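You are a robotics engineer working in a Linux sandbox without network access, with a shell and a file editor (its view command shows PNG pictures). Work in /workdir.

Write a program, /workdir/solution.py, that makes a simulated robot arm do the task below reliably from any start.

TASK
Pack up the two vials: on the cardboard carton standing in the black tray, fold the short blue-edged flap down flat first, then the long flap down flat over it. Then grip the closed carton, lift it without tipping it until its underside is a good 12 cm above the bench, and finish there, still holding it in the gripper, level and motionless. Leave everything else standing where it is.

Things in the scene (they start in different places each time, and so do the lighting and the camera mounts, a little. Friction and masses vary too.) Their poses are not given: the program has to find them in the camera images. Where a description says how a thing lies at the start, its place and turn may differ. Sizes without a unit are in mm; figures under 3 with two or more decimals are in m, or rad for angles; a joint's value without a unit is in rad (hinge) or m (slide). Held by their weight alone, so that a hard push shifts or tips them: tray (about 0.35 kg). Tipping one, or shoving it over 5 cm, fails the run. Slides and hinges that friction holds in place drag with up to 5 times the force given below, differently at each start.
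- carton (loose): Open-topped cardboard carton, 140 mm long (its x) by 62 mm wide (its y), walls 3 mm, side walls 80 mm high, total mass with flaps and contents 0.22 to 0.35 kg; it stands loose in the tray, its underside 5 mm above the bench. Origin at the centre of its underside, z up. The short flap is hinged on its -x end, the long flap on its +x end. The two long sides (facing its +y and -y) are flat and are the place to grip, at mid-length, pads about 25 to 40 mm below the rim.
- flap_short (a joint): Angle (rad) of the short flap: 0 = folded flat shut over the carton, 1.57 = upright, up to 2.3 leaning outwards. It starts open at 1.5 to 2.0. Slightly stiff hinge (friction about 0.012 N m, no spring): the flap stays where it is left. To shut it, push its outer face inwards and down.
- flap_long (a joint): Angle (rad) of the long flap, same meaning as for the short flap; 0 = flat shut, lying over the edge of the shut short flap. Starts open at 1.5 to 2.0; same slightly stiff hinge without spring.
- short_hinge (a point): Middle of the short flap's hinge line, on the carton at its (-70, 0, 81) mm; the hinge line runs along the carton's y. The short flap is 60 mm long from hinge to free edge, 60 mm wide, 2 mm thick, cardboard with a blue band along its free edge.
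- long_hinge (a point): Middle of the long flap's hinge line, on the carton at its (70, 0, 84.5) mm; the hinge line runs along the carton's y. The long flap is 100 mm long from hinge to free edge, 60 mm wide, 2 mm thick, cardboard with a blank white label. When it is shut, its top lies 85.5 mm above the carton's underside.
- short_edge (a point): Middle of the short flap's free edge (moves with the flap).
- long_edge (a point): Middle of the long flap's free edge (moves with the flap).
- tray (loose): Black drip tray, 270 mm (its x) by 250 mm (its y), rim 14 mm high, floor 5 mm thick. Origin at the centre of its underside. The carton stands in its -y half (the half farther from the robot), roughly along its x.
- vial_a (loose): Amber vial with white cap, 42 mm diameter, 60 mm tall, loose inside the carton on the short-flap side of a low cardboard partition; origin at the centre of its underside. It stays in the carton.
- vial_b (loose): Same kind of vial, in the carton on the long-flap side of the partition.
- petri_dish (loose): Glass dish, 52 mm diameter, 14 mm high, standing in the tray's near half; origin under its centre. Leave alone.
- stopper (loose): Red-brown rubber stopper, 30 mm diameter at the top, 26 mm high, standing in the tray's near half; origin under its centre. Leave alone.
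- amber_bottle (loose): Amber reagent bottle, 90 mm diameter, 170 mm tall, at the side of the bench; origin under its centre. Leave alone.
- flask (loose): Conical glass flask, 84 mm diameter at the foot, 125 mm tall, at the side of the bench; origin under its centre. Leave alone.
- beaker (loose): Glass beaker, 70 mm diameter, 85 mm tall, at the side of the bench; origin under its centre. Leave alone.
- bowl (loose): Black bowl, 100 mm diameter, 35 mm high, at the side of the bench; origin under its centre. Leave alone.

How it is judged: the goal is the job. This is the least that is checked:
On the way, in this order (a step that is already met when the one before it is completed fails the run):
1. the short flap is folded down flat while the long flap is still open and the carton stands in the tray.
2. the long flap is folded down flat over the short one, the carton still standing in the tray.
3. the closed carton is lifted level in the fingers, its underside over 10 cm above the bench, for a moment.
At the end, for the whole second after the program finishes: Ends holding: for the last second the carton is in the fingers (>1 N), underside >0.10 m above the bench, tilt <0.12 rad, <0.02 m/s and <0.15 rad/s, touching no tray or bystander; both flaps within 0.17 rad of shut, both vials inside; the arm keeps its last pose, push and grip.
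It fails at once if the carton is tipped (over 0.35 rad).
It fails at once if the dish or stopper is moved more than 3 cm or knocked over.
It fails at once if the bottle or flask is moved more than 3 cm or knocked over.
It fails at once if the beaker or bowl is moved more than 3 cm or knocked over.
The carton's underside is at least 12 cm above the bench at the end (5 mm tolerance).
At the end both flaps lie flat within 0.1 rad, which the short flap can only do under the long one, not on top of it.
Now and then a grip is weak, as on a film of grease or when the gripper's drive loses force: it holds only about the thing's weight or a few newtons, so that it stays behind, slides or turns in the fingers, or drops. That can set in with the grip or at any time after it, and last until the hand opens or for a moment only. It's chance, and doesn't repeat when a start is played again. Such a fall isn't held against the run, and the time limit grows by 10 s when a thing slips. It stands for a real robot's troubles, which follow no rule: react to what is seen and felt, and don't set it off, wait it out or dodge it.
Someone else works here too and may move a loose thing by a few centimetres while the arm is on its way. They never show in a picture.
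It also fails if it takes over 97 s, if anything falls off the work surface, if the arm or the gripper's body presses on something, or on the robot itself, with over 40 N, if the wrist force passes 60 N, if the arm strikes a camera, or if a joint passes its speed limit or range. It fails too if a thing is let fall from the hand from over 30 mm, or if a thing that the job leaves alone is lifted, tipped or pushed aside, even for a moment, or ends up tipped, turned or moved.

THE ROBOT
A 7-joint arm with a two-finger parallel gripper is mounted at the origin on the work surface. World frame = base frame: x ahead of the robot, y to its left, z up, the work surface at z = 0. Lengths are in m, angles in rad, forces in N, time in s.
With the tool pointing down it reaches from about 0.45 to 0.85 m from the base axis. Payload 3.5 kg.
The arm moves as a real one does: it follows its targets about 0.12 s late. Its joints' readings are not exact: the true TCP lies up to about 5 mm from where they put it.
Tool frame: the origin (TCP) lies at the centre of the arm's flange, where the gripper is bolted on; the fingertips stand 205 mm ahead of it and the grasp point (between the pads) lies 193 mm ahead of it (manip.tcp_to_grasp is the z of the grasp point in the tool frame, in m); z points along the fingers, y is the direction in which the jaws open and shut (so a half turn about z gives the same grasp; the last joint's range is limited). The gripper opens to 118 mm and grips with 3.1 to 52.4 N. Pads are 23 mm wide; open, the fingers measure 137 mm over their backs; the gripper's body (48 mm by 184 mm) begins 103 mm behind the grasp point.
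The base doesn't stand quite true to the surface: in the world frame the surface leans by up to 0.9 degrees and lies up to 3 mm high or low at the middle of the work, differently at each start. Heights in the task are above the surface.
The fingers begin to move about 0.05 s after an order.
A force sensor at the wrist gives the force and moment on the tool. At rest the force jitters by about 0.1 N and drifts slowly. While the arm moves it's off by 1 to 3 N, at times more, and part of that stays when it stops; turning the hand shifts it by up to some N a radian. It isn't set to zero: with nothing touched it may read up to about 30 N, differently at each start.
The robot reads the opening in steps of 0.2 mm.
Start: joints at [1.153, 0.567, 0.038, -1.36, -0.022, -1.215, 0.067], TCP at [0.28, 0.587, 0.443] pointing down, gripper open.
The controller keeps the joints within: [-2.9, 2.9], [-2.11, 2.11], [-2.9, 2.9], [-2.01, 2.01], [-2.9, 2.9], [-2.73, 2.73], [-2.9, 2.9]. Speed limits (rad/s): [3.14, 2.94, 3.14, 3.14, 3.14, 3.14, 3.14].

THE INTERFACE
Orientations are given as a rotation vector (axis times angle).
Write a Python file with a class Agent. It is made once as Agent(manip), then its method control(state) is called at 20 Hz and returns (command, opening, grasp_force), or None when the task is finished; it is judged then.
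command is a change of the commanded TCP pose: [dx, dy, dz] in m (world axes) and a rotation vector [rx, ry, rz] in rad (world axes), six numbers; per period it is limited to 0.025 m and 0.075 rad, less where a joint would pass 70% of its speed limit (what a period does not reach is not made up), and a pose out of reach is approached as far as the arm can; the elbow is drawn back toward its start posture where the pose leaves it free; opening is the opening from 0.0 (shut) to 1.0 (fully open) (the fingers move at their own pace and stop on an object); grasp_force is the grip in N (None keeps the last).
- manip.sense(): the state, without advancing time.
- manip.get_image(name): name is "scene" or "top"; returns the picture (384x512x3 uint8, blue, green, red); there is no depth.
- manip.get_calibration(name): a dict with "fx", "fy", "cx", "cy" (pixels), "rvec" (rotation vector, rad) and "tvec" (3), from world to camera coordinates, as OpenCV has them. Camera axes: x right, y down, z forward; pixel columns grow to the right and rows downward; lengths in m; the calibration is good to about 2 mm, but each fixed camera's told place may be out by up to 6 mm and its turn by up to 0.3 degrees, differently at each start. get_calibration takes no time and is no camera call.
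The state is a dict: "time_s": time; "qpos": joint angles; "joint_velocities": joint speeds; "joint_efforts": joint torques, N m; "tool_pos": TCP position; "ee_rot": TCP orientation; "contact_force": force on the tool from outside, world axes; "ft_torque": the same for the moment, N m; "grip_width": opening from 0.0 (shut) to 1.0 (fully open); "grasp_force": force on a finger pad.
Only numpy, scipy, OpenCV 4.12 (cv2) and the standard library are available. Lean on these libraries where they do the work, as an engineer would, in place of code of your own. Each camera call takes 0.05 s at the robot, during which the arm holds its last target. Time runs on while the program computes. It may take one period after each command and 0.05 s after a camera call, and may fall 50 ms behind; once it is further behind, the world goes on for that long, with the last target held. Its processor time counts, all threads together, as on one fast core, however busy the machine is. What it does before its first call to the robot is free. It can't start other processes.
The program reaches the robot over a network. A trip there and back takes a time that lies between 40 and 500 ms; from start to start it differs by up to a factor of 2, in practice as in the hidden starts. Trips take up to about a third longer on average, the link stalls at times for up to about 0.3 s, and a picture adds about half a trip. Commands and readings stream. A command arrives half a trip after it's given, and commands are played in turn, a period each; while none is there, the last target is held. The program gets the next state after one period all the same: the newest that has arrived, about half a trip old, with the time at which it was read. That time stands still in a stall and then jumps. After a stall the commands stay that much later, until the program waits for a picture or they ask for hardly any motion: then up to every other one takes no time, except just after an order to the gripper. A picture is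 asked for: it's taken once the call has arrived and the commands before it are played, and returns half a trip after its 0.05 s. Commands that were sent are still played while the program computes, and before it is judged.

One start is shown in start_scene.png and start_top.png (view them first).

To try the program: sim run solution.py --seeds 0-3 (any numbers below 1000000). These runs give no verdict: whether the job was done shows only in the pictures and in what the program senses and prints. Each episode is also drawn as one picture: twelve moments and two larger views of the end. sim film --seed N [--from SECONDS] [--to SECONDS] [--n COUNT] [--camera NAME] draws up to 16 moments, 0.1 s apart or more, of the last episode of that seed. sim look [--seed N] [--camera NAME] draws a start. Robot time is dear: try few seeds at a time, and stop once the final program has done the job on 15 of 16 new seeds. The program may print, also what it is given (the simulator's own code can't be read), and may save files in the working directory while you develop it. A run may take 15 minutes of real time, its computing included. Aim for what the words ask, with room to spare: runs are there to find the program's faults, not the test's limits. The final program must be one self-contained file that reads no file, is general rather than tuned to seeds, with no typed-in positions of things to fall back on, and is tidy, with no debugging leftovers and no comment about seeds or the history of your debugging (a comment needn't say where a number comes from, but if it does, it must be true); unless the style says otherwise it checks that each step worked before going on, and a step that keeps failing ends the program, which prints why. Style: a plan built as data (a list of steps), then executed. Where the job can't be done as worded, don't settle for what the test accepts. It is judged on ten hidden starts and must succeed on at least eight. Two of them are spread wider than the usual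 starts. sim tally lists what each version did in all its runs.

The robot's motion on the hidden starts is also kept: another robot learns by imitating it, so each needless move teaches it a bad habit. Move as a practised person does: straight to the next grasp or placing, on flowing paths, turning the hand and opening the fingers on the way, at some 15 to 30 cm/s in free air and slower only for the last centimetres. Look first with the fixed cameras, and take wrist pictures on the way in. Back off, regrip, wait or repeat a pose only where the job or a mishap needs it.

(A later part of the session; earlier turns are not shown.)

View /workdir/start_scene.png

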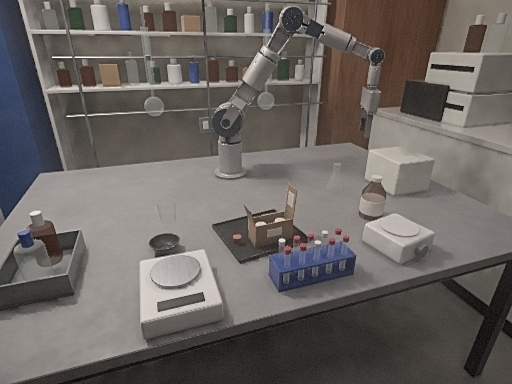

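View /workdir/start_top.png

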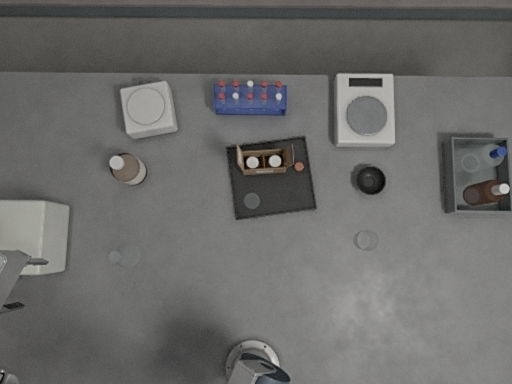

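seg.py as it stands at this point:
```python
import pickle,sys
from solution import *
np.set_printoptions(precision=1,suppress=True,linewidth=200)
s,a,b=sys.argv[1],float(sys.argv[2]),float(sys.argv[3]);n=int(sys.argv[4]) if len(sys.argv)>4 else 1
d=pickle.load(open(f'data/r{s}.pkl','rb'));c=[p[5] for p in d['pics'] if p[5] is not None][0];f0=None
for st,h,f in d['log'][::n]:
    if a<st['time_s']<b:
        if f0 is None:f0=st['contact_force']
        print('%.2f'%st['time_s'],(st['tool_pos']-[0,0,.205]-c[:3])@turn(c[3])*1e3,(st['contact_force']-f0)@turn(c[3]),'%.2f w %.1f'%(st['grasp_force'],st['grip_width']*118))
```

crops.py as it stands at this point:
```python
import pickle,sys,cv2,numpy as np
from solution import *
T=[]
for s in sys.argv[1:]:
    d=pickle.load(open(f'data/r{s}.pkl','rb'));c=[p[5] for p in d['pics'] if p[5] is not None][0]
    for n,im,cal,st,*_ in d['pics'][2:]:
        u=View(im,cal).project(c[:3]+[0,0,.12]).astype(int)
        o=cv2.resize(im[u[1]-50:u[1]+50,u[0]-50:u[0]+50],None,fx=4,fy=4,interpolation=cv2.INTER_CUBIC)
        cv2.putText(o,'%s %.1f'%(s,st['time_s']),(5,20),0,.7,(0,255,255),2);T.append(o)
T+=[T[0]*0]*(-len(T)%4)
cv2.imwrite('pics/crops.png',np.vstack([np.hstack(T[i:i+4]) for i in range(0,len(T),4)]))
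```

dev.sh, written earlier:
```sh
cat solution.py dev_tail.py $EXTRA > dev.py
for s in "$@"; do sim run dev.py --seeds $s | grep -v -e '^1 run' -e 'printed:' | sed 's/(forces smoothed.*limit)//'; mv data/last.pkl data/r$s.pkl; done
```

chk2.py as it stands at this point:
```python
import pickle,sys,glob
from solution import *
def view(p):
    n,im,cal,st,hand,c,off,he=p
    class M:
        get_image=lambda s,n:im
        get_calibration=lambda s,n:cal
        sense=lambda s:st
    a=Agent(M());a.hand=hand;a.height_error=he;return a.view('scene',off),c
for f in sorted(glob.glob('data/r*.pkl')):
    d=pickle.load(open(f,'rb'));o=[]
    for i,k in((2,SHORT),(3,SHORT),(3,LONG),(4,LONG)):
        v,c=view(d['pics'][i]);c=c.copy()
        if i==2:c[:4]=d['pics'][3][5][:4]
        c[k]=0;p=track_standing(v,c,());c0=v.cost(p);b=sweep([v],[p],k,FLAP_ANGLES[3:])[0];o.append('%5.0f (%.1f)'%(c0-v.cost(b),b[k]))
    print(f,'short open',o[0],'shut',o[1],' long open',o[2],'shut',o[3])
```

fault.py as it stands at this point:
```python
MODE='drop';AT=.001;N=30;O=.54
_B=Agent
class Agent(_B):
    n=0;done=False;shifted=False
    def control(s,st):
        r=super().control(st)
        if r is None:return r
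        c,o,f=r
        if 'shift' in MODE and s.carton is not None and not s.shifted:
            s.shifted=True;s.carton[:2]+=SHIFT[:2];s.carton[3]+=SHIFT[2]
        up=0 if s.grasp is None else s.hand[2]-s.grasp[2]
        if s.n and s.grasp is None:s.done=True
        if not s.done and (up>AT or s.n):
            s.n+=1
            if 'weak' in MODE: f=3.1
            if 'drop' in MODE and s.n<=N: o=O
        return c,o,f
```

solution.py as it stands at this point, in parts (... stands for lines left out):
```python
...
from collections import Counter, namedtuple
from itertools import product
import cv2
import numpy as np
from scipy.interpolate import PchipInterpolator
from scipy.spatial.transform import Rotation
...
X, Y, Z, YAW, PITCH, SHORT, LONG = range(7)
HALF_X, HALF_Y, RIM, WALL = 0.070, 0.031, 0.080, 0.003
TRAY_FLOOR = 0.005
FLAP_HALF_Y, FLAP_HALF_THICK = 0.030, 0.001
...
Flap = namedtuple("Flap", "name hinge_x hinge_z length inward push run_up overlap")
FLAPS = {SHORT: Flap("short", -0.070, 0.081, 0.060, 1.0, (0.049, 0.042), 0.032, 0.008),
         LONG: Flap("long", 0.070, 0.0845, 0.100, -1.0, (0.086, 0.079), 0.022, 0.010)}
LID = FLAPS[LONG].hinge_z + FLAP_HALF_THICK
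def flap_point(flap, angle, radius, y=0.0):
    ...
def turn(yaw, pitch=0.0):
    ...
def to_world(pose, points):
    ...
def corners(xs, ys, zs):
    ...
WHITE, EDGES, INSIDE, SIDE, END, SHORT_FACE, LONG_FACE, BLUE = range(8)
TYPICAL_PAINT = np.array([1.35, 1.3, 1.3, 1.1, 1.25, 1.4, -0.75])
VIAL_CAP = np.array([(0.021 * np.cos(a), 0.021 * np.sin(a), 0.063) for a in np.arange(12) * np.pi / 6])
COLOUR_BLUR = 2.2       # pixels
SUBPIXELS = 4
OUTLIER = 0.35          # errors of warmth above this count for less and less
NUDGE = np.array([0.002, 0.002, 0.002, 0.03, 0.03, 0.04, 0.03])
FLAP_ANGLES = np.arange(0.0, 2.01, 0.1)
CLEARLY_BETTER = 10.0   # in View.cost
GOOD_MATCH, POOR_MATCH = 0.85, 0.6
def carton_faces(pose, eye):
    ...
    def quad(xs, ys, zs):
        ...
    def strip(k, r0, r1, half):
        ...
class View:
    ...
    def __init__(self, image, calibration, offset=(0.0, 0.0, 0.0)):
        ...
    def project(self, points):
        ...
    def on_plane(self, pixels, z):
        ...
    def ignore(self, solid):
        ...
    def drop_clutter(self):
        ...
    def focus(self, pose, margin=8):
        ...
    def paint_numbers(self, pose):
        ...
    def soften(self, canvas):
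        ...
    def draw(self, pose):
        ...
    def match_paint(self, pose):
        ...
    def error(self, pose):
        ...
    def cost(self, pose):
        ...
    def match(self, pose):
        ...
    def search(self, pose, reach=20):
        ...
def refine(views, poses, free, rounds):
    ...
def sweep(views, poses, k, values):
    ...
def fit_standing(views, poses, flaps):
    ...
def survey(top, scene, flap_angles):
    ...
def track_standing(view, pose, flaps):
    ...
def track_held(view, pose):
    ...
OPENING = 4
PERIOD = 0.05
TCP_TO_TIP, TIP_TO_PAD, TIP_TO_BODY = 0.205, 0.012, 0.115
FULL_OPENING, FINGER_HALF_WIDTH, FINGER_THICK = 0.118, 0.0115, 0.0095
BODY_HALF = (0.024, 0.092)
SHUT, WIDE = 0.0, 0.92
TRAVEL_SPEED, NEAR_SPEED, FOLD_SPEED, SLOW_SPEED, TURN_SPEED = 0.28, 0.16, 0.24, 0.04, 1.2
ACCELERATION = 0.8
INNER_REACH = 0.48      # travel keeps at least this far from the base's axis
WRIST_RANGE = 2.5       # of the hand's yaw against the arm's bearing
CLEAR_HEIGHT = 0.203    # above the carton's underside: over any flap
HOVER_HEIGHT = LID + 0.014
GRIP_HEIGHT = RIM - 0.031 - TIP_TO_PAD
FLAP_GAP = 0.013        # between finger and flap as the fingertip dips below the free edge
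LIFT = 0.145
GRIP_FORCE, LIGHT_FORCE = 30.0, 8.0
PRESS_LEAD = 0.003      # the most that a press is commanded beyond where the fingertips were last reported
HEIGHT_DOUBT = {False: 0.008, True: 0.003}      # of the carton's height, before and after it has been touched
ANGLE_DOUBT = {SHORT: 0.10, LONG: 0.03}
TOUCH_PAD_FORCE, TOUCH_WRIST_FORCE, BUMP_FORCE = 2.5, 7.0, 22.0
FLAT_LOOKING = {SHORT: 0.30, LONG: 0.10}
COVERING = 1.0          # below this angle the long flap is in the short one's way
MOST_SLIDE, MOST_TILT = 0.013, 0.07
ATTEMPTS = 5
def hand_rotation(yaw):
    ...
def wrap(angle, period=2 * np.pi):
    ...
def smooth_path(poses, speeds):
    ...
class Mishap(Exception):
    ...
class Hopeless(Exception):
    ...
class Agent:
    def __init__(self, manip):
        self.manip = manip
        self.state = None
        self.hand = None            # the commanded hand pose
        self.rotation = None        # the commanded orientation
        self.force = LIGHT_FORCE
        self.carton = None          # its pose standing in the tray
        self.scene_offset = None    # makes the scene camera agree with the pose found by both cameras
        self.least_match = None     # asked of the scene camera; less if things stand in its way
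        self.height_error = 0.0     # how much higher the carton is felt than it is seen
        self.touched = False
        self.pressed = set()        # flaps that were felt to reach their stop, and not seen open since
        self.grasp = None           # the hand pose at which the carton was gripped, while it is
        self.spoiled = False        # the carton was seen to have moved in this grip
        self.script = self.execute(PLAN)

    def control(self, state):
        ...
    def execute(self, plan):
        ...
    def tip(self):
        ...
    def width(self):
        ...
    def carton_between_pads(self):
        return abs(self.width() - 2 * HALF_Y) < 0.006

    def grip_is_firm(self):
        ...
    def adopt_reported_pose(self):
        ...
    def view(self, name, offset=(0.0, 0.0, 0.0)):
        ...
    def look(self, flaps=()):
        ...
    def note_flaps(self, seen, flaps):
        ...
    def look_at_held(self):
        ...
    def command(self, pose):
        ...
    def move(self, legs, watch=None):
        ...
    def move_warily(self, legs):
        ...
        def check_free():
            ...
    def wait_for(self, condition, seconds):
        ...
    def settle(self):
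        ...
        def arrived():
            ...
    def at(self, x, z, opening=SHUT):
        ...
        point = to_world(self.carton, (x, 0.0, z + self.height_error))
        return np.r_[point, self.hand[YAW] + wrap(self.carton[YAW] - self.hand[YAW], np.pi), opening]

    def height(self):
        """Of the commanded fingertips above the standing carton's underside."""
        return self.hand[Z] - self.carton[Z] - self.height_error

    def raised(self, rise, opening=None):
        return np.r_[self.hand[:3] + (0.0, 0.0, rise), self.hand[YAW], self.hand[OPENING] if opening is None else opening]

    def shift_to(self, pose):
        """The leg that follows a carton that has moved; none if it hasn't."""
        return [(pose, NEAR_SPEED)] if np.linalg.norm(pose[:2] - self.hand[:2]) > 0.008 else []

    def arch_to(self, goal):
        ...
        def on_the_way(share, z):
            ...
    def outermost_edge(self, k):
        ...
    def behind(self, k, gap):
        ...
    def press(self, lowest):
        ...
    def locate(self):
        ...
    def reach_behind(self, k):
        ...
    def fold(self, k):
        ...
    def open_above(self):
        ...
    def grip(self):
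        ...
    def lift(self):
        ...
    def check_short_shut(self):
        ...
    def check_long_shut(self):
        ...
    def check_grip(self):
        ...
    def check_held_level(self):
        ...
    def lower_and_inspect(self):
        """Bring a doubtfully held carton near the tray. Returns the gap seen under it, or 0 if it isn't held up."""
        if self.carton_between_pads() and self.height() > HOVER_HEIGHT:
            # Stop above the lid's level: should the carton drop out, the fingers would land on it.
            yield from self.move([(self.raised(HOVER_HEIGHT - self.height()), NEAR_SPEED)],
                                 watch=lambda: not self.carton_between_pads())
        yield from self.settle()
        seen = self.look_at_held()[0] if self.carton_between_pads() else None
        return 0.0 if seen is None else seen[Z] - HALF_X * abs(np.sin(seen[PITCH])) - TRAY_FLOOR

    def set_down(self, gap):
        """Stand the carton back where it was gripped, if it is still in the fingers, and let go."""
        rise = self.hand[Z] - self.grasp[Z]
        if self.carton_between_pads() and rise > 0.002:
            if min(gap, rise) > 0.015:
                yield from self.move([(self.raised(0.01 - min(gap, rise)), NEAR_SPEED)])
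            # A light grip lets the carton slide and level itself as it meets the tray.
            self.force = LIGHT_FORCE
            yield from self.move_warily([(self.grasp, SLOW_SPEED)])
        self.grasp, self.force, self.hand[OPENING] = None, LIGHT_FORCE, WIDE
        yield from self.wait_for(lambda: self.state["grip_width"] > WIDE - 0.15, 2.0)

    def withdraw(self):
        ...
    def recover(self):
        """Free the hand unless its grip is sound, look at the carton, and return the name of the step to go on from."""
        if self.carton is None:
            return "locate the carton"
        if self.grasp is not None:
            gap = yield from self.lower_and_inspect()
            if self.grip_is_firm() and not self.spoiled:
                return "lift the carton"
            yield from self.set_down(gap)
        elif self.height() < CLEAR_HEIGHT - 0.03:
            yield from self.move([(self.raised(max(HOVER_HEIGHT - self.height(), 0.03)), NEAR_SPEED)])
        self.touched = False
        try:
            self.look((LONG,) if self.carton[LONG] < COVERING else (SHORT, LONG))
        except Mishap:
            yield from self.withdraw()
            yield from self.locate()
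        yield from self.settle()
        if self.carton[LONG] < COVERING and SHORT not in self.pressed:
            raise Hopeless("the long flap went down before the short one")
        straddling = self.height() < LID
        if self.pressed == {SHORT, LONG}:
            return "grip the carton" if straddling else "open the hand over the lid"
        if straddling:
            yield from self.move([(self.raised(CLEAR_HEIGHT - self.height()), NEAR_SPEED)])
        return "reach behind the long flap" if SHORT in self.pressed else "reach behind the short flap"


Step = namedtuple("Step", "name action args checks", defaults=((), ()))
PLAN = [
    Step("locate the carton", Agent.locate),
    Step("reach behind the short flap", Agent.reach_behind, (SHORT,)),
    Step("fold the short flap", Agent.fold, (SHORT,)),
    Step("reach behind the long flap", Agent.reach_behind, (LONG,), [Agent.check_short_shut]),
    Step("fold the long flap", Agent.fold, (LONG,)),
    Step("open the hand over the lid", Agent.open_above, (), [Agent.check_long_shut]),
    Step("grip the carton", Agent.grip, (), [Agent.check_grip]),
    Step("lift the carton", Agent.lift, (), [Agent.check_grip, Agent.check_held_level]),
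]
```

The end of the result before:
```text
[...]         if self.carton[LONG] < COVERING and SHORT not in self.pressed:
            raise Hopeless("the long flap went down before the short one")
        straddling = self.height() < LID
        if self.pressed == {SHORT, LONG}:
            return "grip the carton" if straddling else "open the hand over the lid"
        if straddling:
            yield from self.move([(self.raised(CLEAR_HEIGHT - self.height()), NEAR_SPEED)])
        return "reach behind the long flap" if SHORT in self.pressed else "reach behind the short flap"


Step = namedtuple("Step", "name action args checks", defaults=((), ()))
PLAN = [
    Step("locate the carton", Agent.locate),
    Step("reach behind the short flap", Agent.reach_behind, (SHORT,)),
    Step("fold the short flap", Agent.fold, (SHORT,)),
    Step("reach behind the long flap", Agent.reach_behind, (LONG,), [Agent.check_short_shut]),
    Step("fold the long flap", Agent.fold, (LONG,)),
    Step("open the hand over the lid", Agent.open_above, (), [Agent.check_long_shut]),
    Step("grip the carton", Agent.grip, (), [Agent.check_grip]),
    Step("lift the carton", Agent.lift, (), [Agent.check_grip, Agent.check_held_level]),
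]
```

```bash
cd /workdir; python3 - <<'E'
import pickle,glob,numpy as np
w=[]
for f in glob.glob('data/r*.pkl'):
    w+=[st['grip_width']*118 for st,h,_ in pickle.load(open(f,'rb'))['log'] if st['grasp_force']>24 and st['grip_width']>.3]
print('held width',np.percentile(w,[0,1,50,99,100]))
s=open('solution.py').read()
def rep(a,b):
    global s
    assert s.count(a)==1,a
    s=s.replace(a,b)
rep('''        return abs(self.width() - 2 * HALF_Y) < 0.006
''','''        """True if the pads are on the carton's walls, and not just on its slightly narrower flaps."""
        return HALF_Y + FLAP_HALF_Y - 0.0003 < self.width() < 2 * HALF_Y + 0.005
''')
rep('''    def raised(self, rise, opening=None):
        return np.r_[self.hand[:3] + (0.0, 0.0, rise), self.hand[YAW], self.hand[OPENING] if opening is None else opening]
''','''    def raised(self, rise):
        return self.hand + (0.0, 0.0, rise, 0.0, 0.0)
''')
rep("Returns the gap seen under it, or 0 if it isn't held up.","Returns its pose there, or None if it is lost or unseen.")
rep('''        seen = self.look_at_held()[0] if self.carton_between_pads() else None
        return 0.0 if seen is None else seen[Z] - HALF_X * abs(np.sin(seen[PITCH])) - TRAY_FLOOR
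''','''        return self.look_at_held()[0] if self.carton_between_pads() else None
''')
a=s.index("    def set_down");b=s.index("        self.grasp, self.force, self.hand[OPENING] = None")
s=s[:a]+'''    def set_down(self, seen):
        """Stand the carton back where it was gripped, if it is still in the fingers, and let go."""
        way_down, free = self.hand[Z] - self.grasp[Z], 0.0
        if seen is not None:
            gap = seen[Z] - TRAY_FLOOR
            way_down = min(way_down, gap + 0.005)
            free = min(way_down, gap - HALF_X * abs(np.sin(seen[PITCH]))) - 0.01
        if self.carton_between_pads() and way_down > 0.002:
            standing = self.raised(-way_down)
            if free > 0.005:
                yield from self.move([(self.raised(-free), NEAR_SPEED)])
            # A light grip lets the carton slide and level itself as it meets the tray.
            self.force = LIGHT_FORCE
            yield from self.move_warily([(standing, SLOW_SPEED)])
'''+s[b:]
rep("gap = yield from self.lower_and_inspect()","seen = yield from self.lower_and_inspect()")
rep("self.set_down(gap)","self.set_down(seen)")
rep('''        self.touched = False
        self.pressed = set()''','''        self.touched = False        # its height has been felt since the last mishap
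        self.pressed = set()''')
rep("the carton was seen to have moved in this grip","something was seen to be wrong with the carton in this grip")
open('solution.py','w').write(s)
E
t(){ echo "$2" > fault.py; cat fault_base.py >> fault.py; echo "=== $2"; EXTRA=fault.py bash dev.sh $1; }
t 130 "MODE='drop';AT=.001;N=30;O=.54"
t 122 "MODE='weak drop';AT=.10;N=2;O=.533"; awk 'length>120' solution.py
```

```text
held width [61.86594301 61.86594301 61.86594301 62.63446404 62.63446404]
=== MODE='drop';AT=.001;N=30;O=.54
seed 130: ran (19.09 s, 0.31 s of it while the program computed)
  peaks : {'wrist_N': 16.63, 'joint_speed': 0.23}
      carton [ 0.601 -0.172  0.005  1.543  0.     1.779  1.75 ] [0.012 0.001 0.   ]
      look d [-0.2 -0. ] yaw -0.010 [1.779 1.75 ] m 0.97
      t 7.6 height err 0.4
      look d [2.1 6.3] yaw 0.043 [0.026 1.75 ] m 0.98
      t 11.4 height err 0.5
      look d [-0.9  0.7] yaw 0.007 [ 0.026 -0.028] m 0.99
    13.6 s, lift the carton: the grip is down to 0 N
      held d [  0.    2.3 -29.6] [-0.02   0.026 -0.056] m 0.99
      look d [-0.   1.2] yaw 0.027 [ 0.026 -0.019] m 0.99
      held d [0.  2.5 2.3] [-0.023  0.026 -0.017] m 0.99
    Holding the shut carton 152 mm above the bench, tilted 0.02 rad.
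seed 130 drawn, picture: /workdir/pics/film_58_130.png
=== MODE='weak drop';AT=.10;N=2;O=.533
seed 122: ran (23.12 s, 1.12 s of it while the program computed)
  peaks : {'wrist_N': 14.5, 'joint_speed': 0.2}
      carton [0.676 0.049 0.005 1.304 0.    1.847 1.71 ] [-0.007  0.     0.   ]
      look d [ 1.3 -0.9] yaw -0.019 [1.847 1.71 ] m 0.97
      t 7.2 height err -0.8
      look d [ 1.2 -0.3] yaw -0.029 [0.045 1.71 ] m 0.97
      t 11.1 height err -1.3
      look d [ 1.3 -0.8] yaw 0.010 [ 0.045 -0.055] m 0.98
    13.9 s, lift the carton: the grip is down to 3 N
      look d [-71.7  11.3] yaw 0.120 [ 0.045 -0.181] m 0.81
    17.7 s, lift the carton: no upright carton is seen
      look d [-67.9   9.4] yaw 0.093 [0.045 0.969] m 0.83
    19.0 s, lift the carton: no upright carton is seen
      look d [-68.8   9.7] yaw 0.093 [0.045 1.019] m 0.84
    20.3 s, lift the carton: no upright carton is seen
      look d [-68.3   9.3] yaw 0.093 [0.045 0.962] m 0.83
    21.6 s, lift the carton: no upright carton is seen
    Giving up.
seed 122 drawn, picture: /workdir/pics/film_59_122.png
```

```bash
cd /workdir; python3 seg.py 122 13.6 14.8; sim film --seed 122 --from 13.8 --to 14.6 --n 8; python3 crops.py 122
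```

View /workdir/pics/part_2_122.png

View /workdir/pics/crops.png

```text
13.63 [-0.5  1.  76.3] [0. 0. 0.] 29.98 w 61.9
13.68 [-0.4  0.7 84.8] [0.2 1.8 2. ] 29.98 w 61.9
13.73 [-0.4  0.5 92.9] [1.  2.5 2. ] 29.98 w 61.9
13.78 [-0.5  0.5 99.5] [1.8 1.2 1.9] 29.98 w 61.9
13.83 [ -0.5   0.4 108.6] [2.  0.8 2.8] 29.98 w 61.9
13.88 [ -0.6   0.3 115. ] [2.3 1.3 2.5] 29.98 w 61.9
13.93 [ -0.3   0.4 124. ] [1.8 1.7 3.6] 3.10 w 62.1
13.98 [  0.5   0.5 131.7] [0.7 1.2 5.3] 0.00 w 62.4
14.03 [  1.2   0.5 139.6] [0.9 2.5 5.4] 0.00 w 62.8
14.08 [  1.6   0.6 147.4] [-0.2  1.8  4.8] 0.00 w 60.1
14.13 [  1.6   0.7 155.2] [-0.1  2.   5.2] 0.00 w 51.9
14.18 [  1.5   0.6 161.9] [1.5 1.2 6.2] 0.00 w 41.5
14.23 [  1.4   0.4 165.4] [0.6 0.6 6.5] 0.00 w 30.2
14.28 [  1.2   0.3 165.6] [1.3 0.7 4.5] 0.00 w 20.8
14.33 [  1.    0.2 165.6] [1.  1.3 5.1] 0.00 w 7.7
14.38 [  0.7   0.1 165.2] [1.1 1.2 5.5] 0.00 w 8.1
14.43 [  0.6  -0.4 164.5] [1.2 0.7 4.8] 0.00 w 16.5
14.47 [  0.6  -0.7 163.8] [1.  0.3 5.2] 0.00 w 25.2
14.53 [  0.4  -0.8 162.6] [0.9 1.2 4.8] 0.00 w 36.3
14.58 [  0.2  -0.6 161.3] [1.2 0.8 4.8] 0.00 w 49.6
14.63 [  0.1  -0.4 160.5] [1.1 1.1 4.9] 0.00 w 61.1
14.68 [  0.   -0.4 159.9] [1.2 0.8 5. ] 0.00 w 72.8
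14.73 [  0.   -0.3 159.6] [1.2 1.3 4.2] 0.00 w 84.3
14.78 [ -0.   -0.3 159.3] [1.2 1.2 4.5] 0.00 w 96.1
picture: /workdir/pics/part_2_122.png
```

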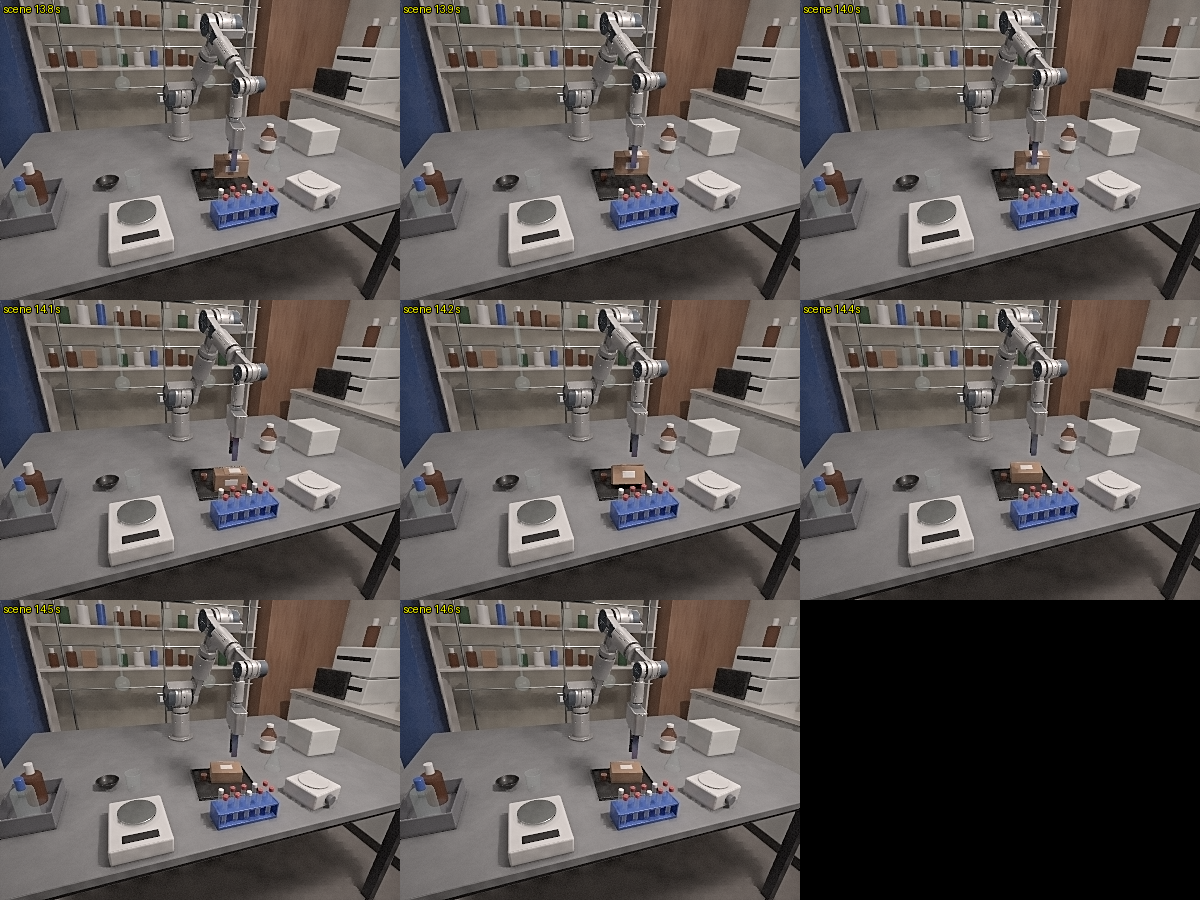

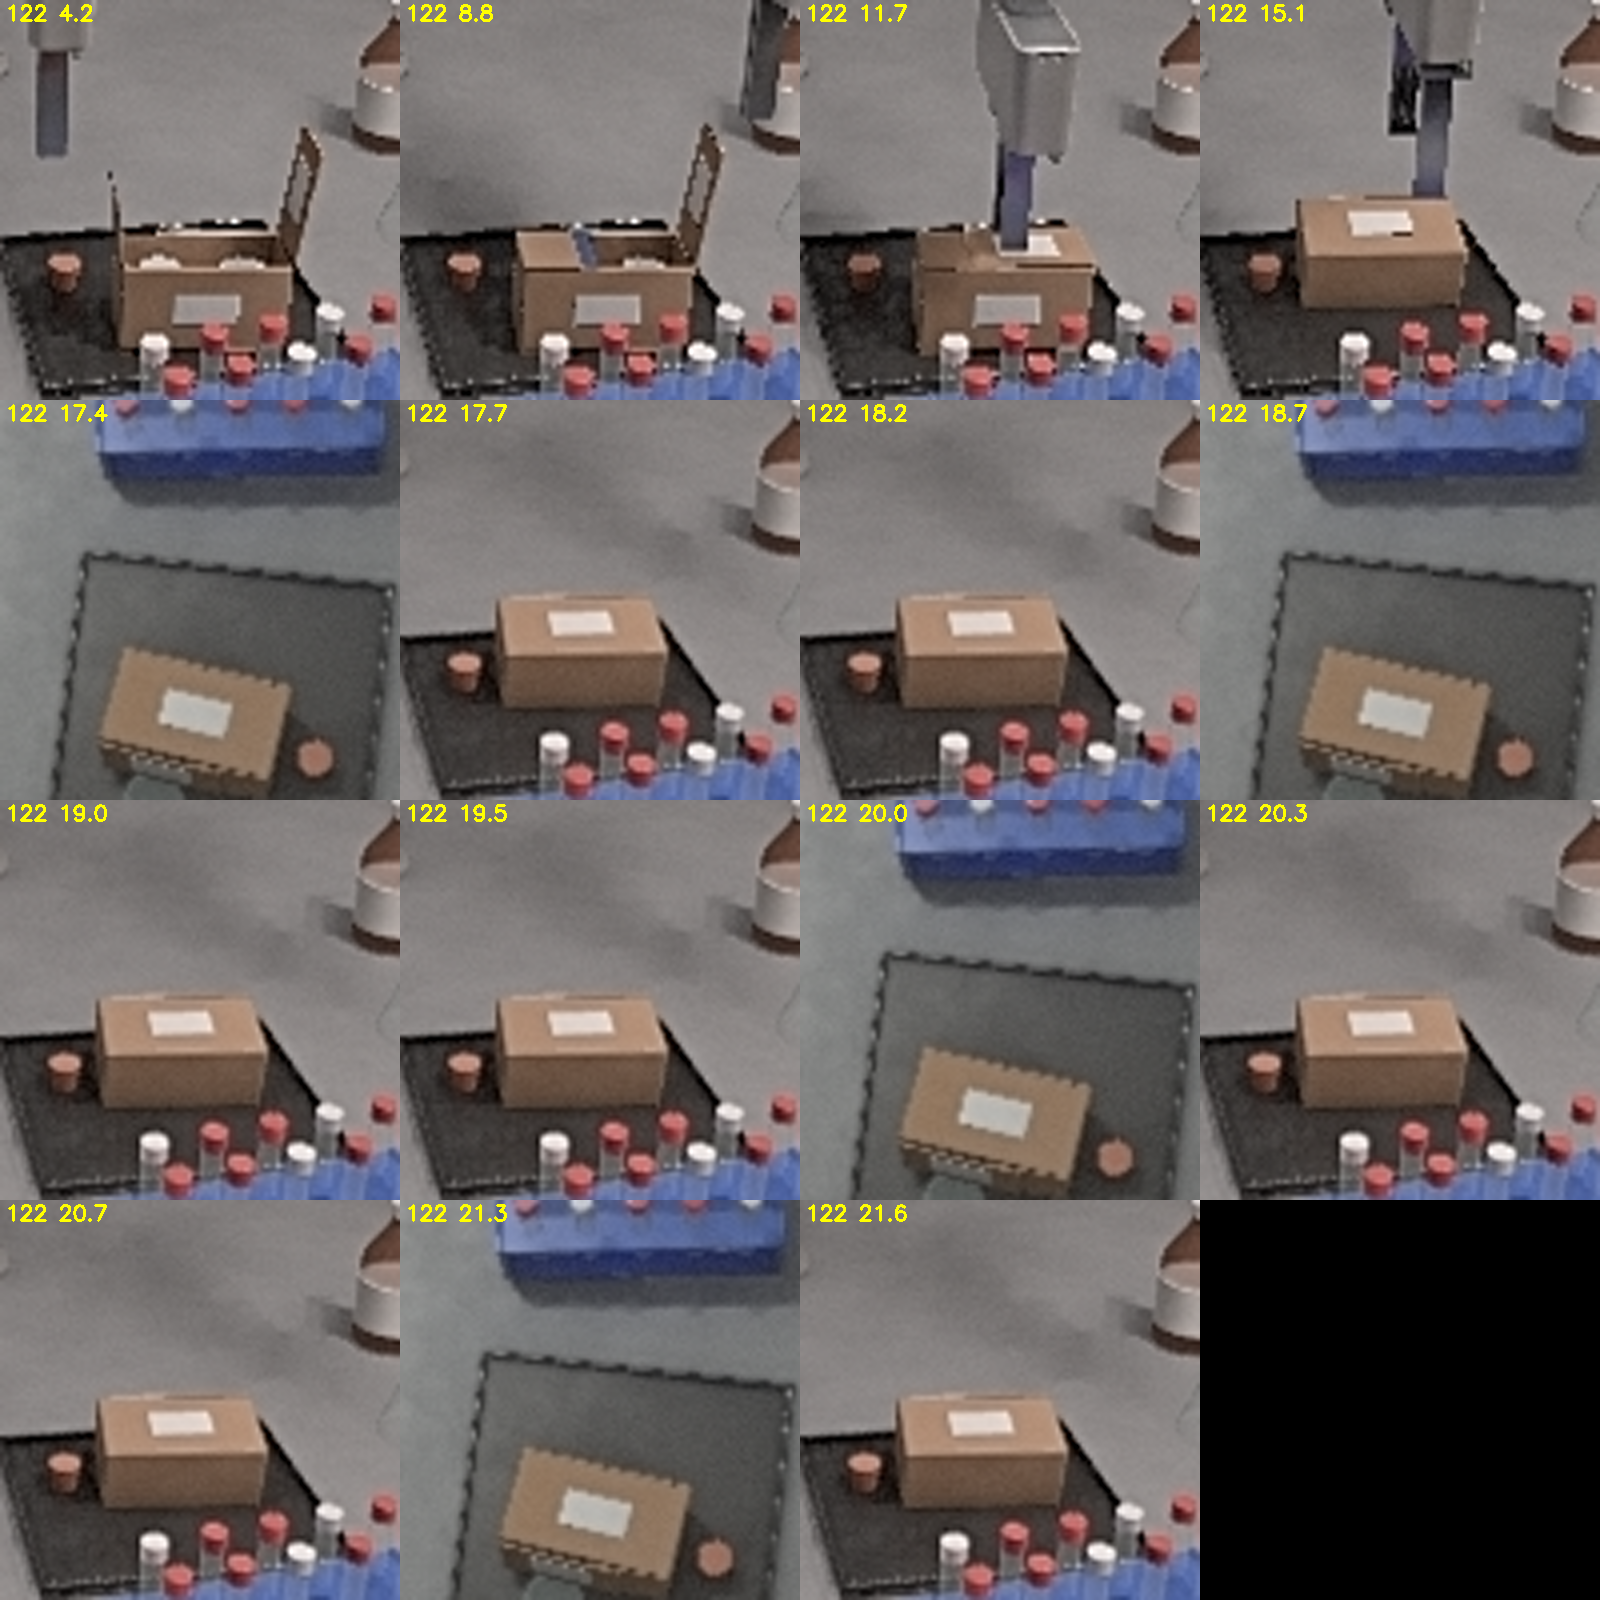

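```bash
cd /workdir; md5sum solution.py; sim run solution.py --seeds 2000-2007 | sed 's/(forces smoothed.*limit)//' | grep -v printed:
```

```text
38fc53a5ffa3b91ca59bf07f8bf139dd  solution.py
seed 2000: ran (16.48 s, 0.32 s of it while the program computed)
  peaks : {'wrist_N': 16.41, 'joint_speed': 0.24}
    Holding the shut carton 148 mm above the bench, tilted 0.01 rad.
seed 2001: ran (15.75 s, 0.11 s of it while the program computed)
  peaks : {'wrist_N': 15.34, 'joint_speed': 0.28}
    Holding the shut carton 148 mm above the bench, tilted 0.01 rad.
seed 2002: ran (16.24 s, 0.17 s of it while the program computed)
  peaks : {'wrist_N': 18.76, 'joint_speed': 0.19}
    Holding the shut carton 155 mm above the bench, tilted 0.01 rad.
seed 2003: ran (15.87 s, 0.12 s of it while the program computed)
  peaks : {'wrist_N': 13.36, 'joint_speed': 0.26}
    Holding the shut carton 152 mm above the bench, tilted 0.02 rad.
seed 2004: ran (15.86 s, 0.18 s of it while the program computed)
  peaks : {'wrist_N': 15.87, 'joint_speed': 0.22}
    Holding the shut carton 147 mm above the bench, tilted 0.00 rad.
seed 2005: ran (16.02 s, 0.13 s of it while the program computed)
  peaks : {'wrist_N': 15.47, 'joint_speed': 0.26}
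    Holding the shut carton 146 mm above the bench, tilted 0.01 rad.
seed 2006: ran (15.68 s, 0.16 s of it while the program computed)
  peaks : {'wrist_N': 14.68, 'joint_speed': 0.27}
    Holding the shut carton 145 mm above the bench, tilted 0.00 rad.
seed 2007: ran (15.62 s, 0.09 s of it while the program computed)
  peaks : {'wrist_N': 18.97, 'joint_speed': 0.2}
    Holding the shut carton 151 mm above the bench, tilted 0.03 rad.
seed 2000 drawn, picture: /workdir/pics/film_67_2000.png
seed 2001 drawn, picture: /workdir/pics/film_67_2001.png
seed 2002 drawn, picture: /workdir/pics/film_67_2002.png
seed 2003 drawn, picture: /workdir/pics/film_67_2003.png
seed 2004 drawn, picture: /workdir/pics/film_67_2004.png
seed 2005 drawn, picture: /workdir/pics/film_67_2005.png
seed 2006 drawn, picture: /workdir/pics/film_67_2006.png
seed 2007 drawn, picture: /workdir/pics/film_67_2007.png
8 run
```

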